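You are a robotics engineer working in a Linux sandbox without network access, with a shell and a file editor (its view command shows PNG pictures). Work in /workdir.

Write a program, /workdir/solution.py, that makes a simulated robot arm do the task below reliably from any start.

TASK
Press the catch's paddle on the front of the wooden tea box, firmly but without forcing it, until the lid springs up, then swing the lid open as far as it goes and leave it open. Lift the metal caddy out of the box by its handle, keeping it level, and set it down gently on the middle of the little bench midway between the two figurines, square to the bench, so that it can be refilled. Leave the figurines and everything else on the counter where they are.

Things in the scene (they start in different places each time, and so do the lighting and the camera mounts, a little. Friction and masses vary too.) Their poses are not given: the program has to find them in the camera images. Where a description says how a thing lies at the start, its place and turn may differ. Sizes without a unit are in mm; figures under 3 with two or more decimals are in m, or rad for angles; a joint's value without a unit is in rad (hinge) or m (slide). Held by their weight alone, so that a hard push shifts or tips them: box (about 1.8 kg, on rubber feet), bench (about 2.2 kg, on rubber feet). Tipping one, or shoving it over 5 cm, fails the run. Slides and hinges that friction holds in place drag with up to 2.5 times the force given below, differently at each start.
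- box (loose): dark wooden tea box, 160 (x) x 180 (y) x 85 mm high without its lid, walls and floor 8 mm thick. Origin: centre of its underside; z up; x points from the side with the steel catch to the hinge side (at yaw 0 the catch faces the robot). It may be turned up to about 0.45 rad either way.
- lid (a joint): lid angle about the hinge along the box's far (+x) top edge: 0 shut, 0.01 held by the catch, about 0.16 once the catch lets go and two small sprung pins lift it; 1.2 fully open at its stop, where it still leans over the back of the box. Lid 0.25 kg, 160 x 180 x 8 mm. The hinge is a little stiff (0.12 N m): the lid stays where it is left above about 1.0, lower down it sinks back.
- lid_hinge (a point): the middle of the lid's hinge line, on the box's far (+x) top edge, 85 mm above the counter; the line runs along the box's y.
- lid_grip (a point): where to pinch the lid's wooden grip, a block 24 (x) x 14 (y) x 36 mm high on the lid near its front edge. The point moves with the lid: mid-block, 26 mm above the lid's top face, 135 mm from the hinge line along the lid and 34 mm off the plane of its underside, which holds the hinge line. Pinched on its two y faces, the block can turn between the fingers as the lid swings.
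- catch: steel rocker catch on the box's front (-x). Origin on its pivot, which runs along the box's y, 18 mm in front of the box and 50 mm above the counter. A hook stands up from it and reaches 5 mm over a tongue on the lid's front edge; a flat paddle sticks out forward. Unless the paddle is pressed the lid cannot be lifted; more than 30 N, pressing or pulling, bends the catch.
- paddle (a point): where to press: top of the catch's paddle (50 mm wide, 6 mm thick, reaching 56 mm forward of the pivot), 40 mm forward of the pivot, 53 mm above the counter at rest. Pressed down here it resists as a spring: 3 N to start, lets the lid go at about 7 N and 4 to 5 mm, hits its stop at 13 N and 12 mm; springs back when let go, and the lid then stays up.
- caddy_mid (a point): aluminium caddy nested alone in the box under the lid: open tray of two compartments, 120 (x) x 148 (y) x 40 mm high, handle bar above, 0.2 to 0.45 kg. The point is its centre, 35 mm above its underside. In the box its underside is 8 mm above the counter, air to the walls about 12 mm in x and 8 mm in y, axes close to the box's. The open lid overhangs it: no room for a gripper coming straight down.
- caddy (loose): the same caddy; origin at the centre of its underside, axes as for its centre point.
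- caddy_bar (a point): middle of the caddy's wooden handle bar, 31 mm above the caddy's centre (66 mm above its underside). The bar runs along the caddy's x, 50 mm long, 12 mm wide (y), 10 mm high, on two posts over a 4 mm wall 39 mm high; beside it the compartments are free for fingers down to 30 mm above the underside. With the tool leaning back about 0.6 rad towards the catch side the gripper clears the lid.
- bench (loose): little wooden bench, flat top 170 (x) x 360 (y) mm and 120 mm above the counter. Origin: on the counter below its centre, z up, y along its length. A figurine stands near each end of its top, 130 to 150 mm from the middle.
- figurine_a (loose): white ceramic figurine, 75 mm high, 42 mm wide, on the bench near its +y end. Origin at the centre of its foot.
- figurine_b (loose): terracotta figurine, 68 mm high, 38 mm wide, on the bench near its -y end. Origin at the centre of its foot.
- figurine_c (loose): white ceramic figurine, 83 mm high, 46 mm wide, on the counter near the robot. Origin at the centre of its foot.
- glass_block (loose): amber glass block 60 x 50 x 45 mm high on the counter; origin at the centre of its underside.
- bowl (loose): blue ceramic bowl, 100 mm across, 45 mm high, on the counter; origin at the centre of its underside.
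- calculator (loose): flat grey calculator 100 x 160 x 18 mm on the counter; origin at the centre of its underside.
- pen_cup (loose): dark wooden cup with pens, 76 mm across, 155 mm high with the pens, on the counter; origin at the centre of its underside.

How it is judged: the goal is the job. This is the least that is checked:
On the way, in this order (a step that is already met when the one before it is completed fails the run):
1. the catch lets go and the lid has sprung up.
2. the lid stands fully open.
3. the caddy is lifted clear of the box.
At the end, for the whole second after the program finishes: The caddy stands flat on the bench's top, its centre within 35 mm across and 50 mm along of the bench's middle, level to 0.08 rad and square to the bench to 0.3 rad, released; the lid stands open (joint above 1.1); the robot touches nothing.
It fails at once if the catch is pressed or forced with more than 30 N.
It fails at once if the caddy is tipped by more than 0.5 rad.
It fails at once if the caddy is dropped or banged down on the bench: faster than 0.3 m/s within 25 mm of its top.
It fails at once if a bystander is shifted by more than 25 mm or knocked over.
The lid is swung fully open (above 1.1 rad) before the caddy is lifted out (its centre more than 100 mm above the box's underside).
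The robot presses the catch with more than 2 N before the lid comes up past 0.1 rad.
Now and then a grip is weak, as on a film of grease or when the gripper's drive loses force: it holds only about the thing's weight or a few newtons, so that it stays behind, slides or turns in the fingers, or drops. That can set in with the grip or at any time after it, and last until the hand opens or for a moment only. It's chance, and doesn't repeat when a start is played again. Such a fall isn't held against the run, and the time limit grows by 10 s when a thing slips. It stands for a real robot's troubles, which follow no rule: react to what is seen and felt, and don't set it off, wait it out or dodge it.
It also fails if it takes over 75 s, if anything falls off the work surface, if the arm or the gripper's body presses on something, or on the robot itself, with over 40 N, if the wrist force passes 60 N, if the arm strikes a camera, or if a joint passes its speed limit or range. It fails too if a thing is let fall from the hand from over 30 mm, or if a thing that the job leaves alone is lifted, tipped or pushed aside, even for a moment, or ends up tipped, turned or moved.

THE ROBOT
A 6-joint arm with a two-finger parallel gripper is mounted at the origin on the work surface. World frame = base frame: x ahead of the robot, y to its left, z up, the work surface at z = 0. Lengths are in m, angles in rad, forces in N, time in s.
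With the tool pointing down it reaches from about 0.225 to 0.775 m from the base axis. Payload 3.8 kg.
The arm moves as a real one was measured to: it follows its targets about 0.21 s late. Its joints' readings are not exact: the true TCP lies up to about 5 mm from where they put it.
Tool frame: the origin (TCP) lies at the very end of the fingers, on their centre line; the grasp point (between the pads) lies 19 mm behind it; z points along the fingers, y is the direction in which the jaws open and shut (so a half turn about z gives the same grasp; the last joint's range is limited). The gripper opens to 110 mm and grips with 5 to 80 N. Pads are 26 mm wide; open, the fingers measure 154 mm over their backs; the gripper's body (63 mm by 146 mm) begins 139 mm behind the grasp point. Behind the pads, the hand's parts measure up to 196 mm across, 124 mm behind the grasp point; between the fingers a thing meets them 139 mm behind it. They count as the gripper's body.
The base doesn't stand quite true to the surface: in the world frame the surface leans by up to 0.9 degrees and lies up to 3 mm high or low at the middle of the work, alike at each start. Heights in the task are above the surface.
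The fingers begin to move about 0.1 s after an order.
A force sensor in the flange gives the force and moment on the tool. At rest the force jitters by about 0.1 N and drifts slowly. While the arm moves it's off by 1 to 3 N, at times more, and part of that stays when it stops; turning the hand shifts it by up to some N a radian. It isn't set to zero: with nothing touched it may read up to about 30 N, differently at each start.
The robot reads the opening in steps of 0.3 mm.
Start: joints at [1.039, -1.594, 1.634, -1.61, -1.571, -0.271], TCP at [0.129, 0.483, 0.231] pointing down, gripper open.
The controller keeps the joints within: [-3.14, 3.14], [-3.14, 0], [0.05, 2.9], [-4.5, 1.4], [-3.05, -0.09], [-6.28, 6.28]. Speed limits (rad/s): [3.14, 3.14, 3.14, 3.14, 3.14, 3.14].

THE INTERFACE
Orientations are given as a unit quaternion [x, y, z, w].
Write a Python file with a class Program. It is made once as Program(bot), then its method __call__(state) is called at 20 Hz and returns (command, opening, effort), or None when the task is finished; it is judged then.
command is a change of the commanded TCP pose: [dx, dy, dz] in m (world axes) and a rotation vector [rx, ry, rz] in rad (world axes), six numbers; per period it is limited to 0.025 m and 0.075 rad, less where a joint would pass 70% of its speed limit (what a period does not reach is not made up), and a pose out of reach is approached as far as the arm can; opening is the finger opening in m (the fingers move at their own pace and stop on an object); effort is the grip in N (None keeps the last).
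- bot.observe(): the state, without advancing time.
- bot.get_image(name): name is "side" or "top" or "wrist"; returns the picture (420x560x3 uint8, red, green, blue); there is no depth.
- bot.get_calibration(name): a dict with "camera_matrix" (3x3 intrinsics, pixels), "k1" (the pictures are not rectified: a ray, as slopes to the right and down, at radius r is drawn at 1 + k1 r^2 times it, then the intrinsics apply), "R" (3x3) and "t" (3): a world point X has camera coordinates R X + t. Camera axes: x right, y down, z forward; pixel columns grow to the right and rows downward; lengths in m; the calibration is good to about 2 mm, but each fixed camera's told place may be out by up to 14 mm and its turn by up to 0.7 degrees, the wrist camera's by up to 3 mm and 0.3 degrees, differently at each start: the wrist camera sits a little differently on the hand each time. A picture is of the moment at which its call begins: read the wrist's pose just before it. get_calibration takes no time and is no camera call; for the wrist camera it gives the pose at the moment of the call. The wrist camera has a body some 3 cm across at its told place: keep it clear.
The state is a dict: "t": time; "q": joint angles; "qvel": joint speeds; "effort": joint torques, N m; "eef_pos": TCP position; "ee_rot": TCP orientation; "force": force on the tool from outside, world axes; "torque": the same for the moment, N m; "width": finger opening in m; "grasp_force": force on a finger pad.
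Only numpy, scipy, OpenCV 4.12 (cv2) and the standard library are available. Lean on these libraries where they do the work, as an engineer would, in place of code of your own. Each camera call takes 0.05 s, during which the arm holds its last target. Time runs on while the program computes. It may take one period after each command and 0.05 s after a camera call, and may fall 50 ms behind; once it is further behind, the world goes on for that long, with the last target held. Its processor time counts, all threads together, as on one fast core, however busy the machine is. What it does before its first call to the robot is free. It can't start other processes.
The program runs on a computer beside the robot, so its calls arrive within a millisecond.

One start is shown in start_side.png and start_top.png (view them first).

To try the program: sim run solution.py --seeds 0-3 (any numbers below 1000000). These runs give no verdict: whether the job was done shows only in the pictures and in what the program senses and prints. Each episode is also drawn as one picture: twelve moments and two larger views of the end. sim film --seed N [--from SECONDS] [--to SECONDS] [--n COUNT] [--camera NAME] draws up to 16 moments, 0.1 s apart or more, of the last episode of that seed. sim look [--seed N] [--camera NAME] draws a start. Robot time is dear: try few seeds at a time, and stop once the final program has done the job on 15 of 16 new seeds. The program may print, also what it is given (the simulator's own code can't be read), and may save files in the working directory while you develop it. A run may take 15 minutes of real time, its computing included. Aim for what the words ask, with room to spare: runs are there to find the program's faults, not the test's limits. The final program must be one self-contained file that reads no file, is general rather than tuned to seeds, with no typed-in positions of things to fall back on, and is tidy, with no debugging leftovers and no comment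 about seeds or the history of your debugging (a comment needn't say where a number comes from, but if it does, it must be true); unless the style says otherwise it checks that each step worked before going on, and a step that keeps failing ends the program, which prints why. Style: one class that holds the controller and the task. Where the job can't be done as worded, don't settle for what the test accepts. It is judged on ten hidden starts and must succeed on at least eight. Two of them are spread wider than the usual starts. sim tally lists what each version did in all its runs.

View /workdir/start_side.png

View /workdir/start_top.png

```bash
cd /workdir; ls -la; sim --help; sim run --help; sim look --help; sim film --help; nproc; python3 -c "import scipy,cv2,numpy;print(scipy.__version__,cv2.__version__,numpy.__version__)"; python3 -c "import matplotlib"
```

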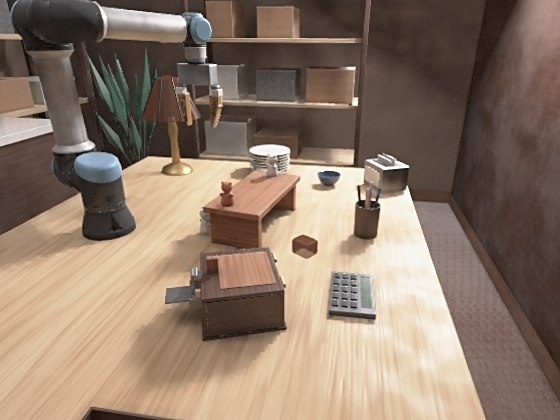

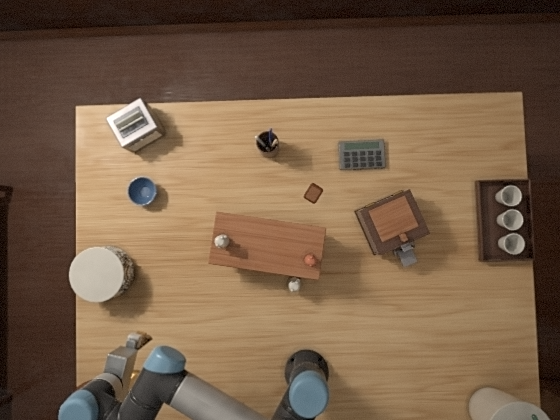

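```text
total 648
drwxr-xr-x  3 agent agent   4096 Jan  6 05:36 .
drwxr-xr-x 23 root  root    4096 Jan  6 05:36 ..
drwxr-xr-x  2 agent agent   4096 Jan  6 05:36 pics
-rw-r--r--  1 agent agent 323230 Jan  1  1970 start_side.png
-rw-r--r--  1 agent agent 325237 Jan  1  1970 start_top.png
usage: sim [-h] {run,look,film,tally} ...

positional arguments:
  {run,look,film,tally}

options:
  -h, --help            show this help message and exit
usage: sim run [-h] [--seeds SEEDS] [--film] program

positional arguments:
  program

options:
  -h, --help     show this help message and exit
  --seeds SEEDS
  --film
usage: sim look [-h] [--seed SEED] [--camera CAMERA]

options:
  -h, --help       show this help message and exit
  --seed SEED
  --camera CAMERA
usage: sim film [-h] [--seed SEED] [--from START] [--to STOP] [--n N]
                [--camera CAMERA]

options:
  -h, --help       show this help message and exit
  --seed SEED
  --from START
  --to STOP
  --n N
  --camera CAMERA
4
1.16.1 4.12.0 2.3.5
Traceback (most recent call last):
  File "<string>", line 1, in <module>
    import matplotlib
ModuleNotFoundError: No module named 'matplotlib'
```

```bash
cd /workdir; for s in 0 1 2 3 4 5; do sim look --seed $s --camera top; done; sim look --seed 0 --camera wrist; sim look --seed 0; ls pics; sim tally
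```

```text
picture: /workdir/pics/look_1.png
picture: /workdir/pics/look_2.png
picture: /workdir/pics/look_3.png
picture: /workdir/pics/look_4.png
picture: /workdir/pics/look_5.png
picture: /workdir/pics/look_6.png
picture: /workdir/pics/look_7.png
picture: /workdir/pics/look_8.png
look_1.png
look_2.png
look_3.png
look_4.png
look_5.png
look_6.png
look_7.png
look_8.png
no runs yet
```

```bash
cd /workdir; python3 -c "
import cv2,numpy as np
I=[cv2.imread(f'pics/look_{i}.png') for i in range(1,9)]
print([i.shape for i in I])
cv2.imwrite('m.png',np.vstack([np.hstack(I[0:3]),np.hstack(I[3:6])]))
"
```

View /workdir/m.png

View /workdir/pics/look_7.png

View /workdir/pics/look_8.png

```text
[(420, 560, 3), (420, 560, 3), (420, 560, 3), (420, 560, 3), (420, 560, 3), (420, 560, 3), (420, 560, 3), (420, 560, 3)]
```

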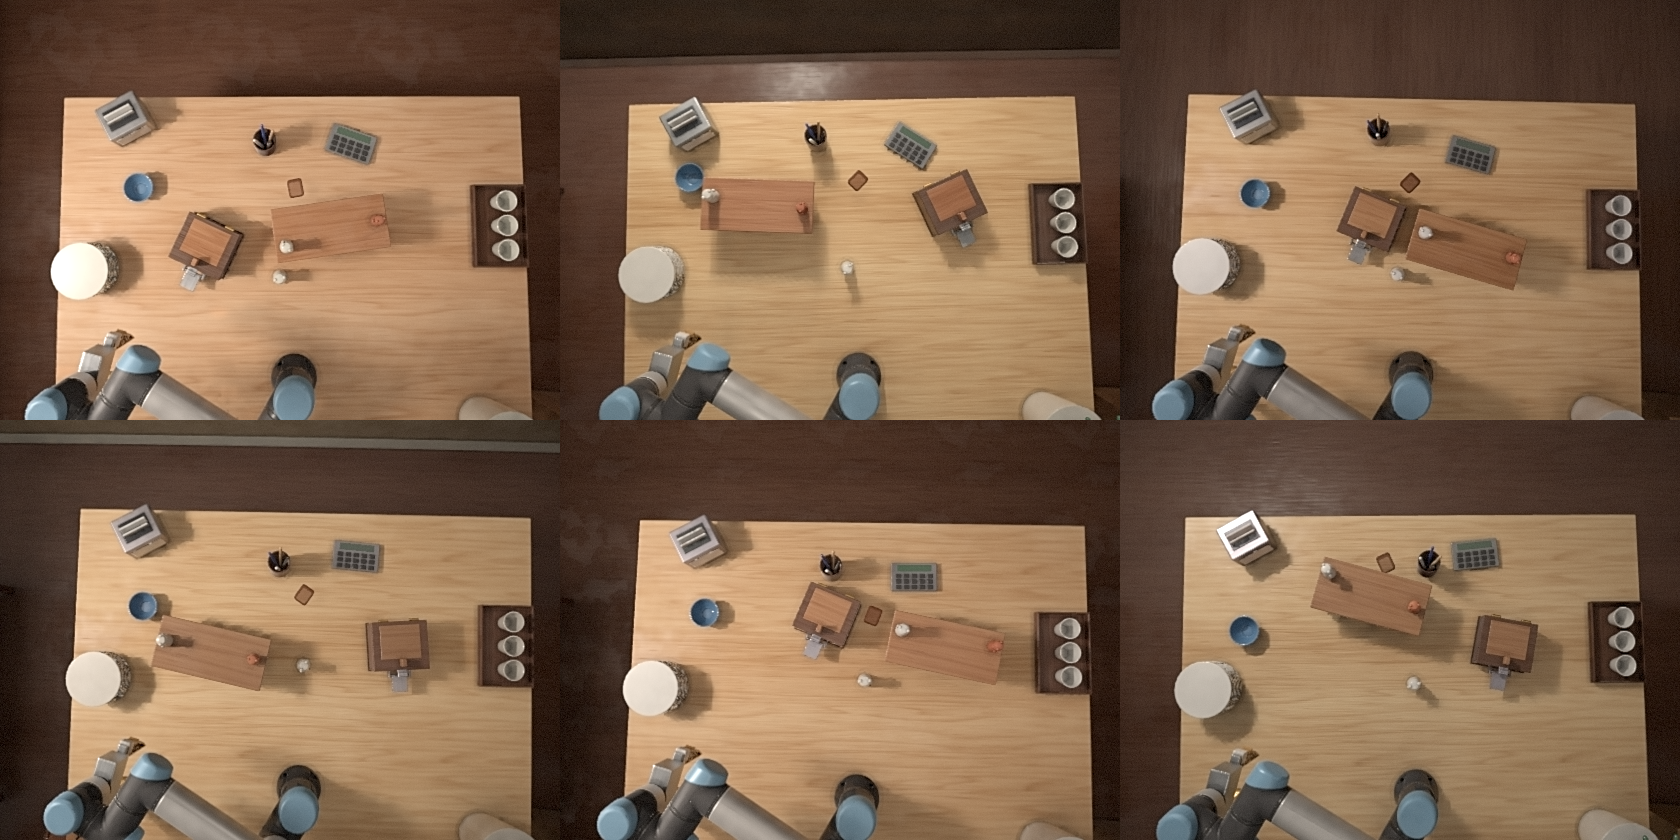

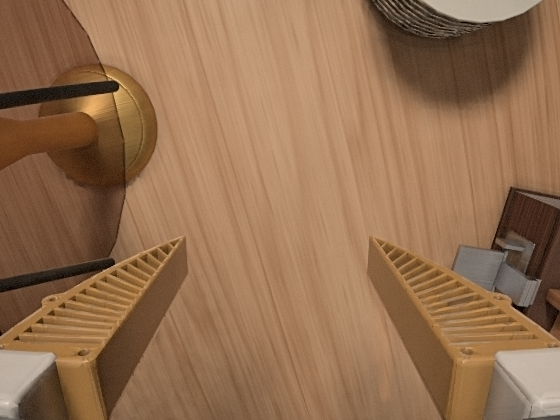

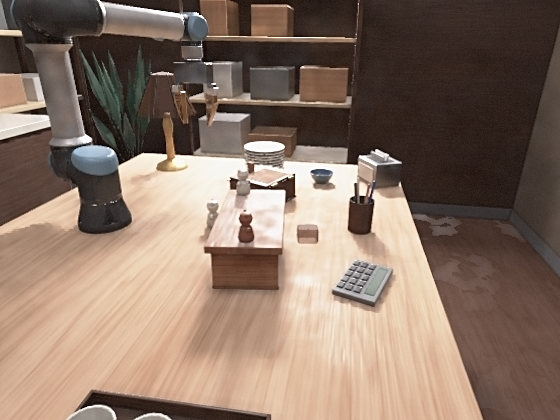

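```bash
cd /workdir; mkdir -p data; cat > probe0.py <<'E'
import numpy as np, pickle, time, os
class Program:
    def __init__(s,bot):
        s.bot=bot
    def __call__(s,st):
        d={'st':st}
        for n in ('top','side','wrist'):
            d[n]=(s.bot.get_calibration(n),s.bot.get_image(n))
        k=len([f for f in os.listdir('/workdir/data') if f.startswith('start')])
        pickle.dump(d,open(f'/workdir/data/start{k}.pkl','wb'))
        if k==0:
            print(st)
            for n in ('top','side','wrist'): print(n,d[n][0])
        return None
E
sim run probe0.py --seeds 0-7; ls data
```

```text
seed 0: ran (1.45 s)
  peaks (forces smoothed over 0.04 s; joint_speed as a share of its limit): {'wrist_N': 0.03, 'joint_speed': 0.0}
  printed:
    {'t': 0.0, 'q': array([ 1.038684, -1.594308,  1.633836, -1.610292, -1.5708  , -0.271344]), 'qvel': array([ 7.80655620e-05, -2.37630289e-04, -8.63714627e-04,  4.14550923e-04,
           -6.72942880e-04, -2.31547575e-04]), 'effort': array([ 1.90306706e-03, -2.37943634e+01, -2.45078579e+01, -2.80042862e+00,
           -3.83400998e-02,  1.03147007e-02]), 'eef_pos': array([0.12891661, 0.48307619, 0.23108836]), 'ee_rot': array([-6.09170346e-01,  7.93039400e-01, -7.75345878e-06, -1.43007833e-05]), 'force': array([  8.44162955,  16.29934844, -27.30616247]), 'torque': array([ 0.69640716, -0.06128264,  0.17939071]), 'grasp_force': 0.0, 'width': 0.11039}
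    top {'camera_matrix': array([[416.37066637,   0.        , 285.65385755],
           [  0.        , 416.37066637, 207.53262277],
           [  0.        ,   0.        ,   1.        ]]), 'k1': -0.015784928752578642, 'R': array([[-0.01305463, -0.99982658, -0.01328115],
           [-0.99798118,  0.01385386, -0.06198089],
           [ 0.06215414,  0.0124452 , -0.99798897]]), 't': array([0.03380708, 0.57061558, 1.39657865])}
    side {'camera_matrix': array([[392.86455106,   0.        , 286.94459577],
           [  0.        , 392.86455106, 203.2236058 ],
           [  0.        ,   0.        ,   1.        ]]), 'k1': 0.022404827993968677, 'R': array([[ 0.98826968,  0.15263727,  0.00499051],
           [ 0.05909312, -0.35206514, -0.93410821],
           [-0.14082275,  0.92344572, -0.35695511]]), 't': array([-0.56076113,  0.06672525,  1.22955278])}
    wrist {'camera_matrix': array([[387.10200342,   0.        , 281.13480964],
           [  0.        , 387.10200342, 209.93619788],
           [  0.        ,   0.        ,   1.        ]]), 'k1': -0.09336132769183005, 'R': array([[ 9.66143252e-01, -2.58005790e-01, -4.78883282e-04],
           [-2.49634139e-01, -9.35260056e-01,  2.50941078e-01],
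           [-6.51921314e-02, -2.42325483e-01, -9.68002245e-01]]), 't': array([-0.00244058,  0.45235831,  0.58530901])}
seed 1: ran (1.45 s)
  peaks (forces smoothed over 0.04 s; joint_speed as a share of its limit): {'wrist_N': 0.03, 'joint_speed': 0.0}
seed 2: ran (1.45 s)
  peaks (forces smoothed over 0.04 s; joint_speed as a share of its limit): {'wrist_N': 0.03, 'joint_speed': 0.0}
seed 3: ran (1.45 s)
  peaks (forces smoothed over 0.04 s; joint_speed as a share of its limit): {'wrist_N': 0.03, 'joint_speed': 0.0}
seed 4: ran (1.45 s)
  peaks (forces smoothed over 0.04 s; joint_speed as a share of its limit): {'wrist_N': 0.03, 'joint_speed': 0.0}
seed 5: ran (1.45 s)
  peaks (forces smoothed over 0.04 s; joint_speed as a share of its limit): {'wrist_N': 0.03, 'joint_speed': 0.0}
seed 6: ran (1.45 s)
  peaks (forces smoothed over 0.04 s; joint_speed as a share of its limit): {'wrist_N': 0.03, 'joint_speed': 0.0}
seed 7: ran (1.45 s)
  peaks (forces smoothed over 0.04 s; joint_speed as a share of its limit): {'wrist_N': 0.03, 'joint_speed': 0.0}
8 run
start0.pkl
start1.pkl
start2.pkl
start3.pkl
start4.pkl
start5.pkl
start6.pkl
start7.pkl
```

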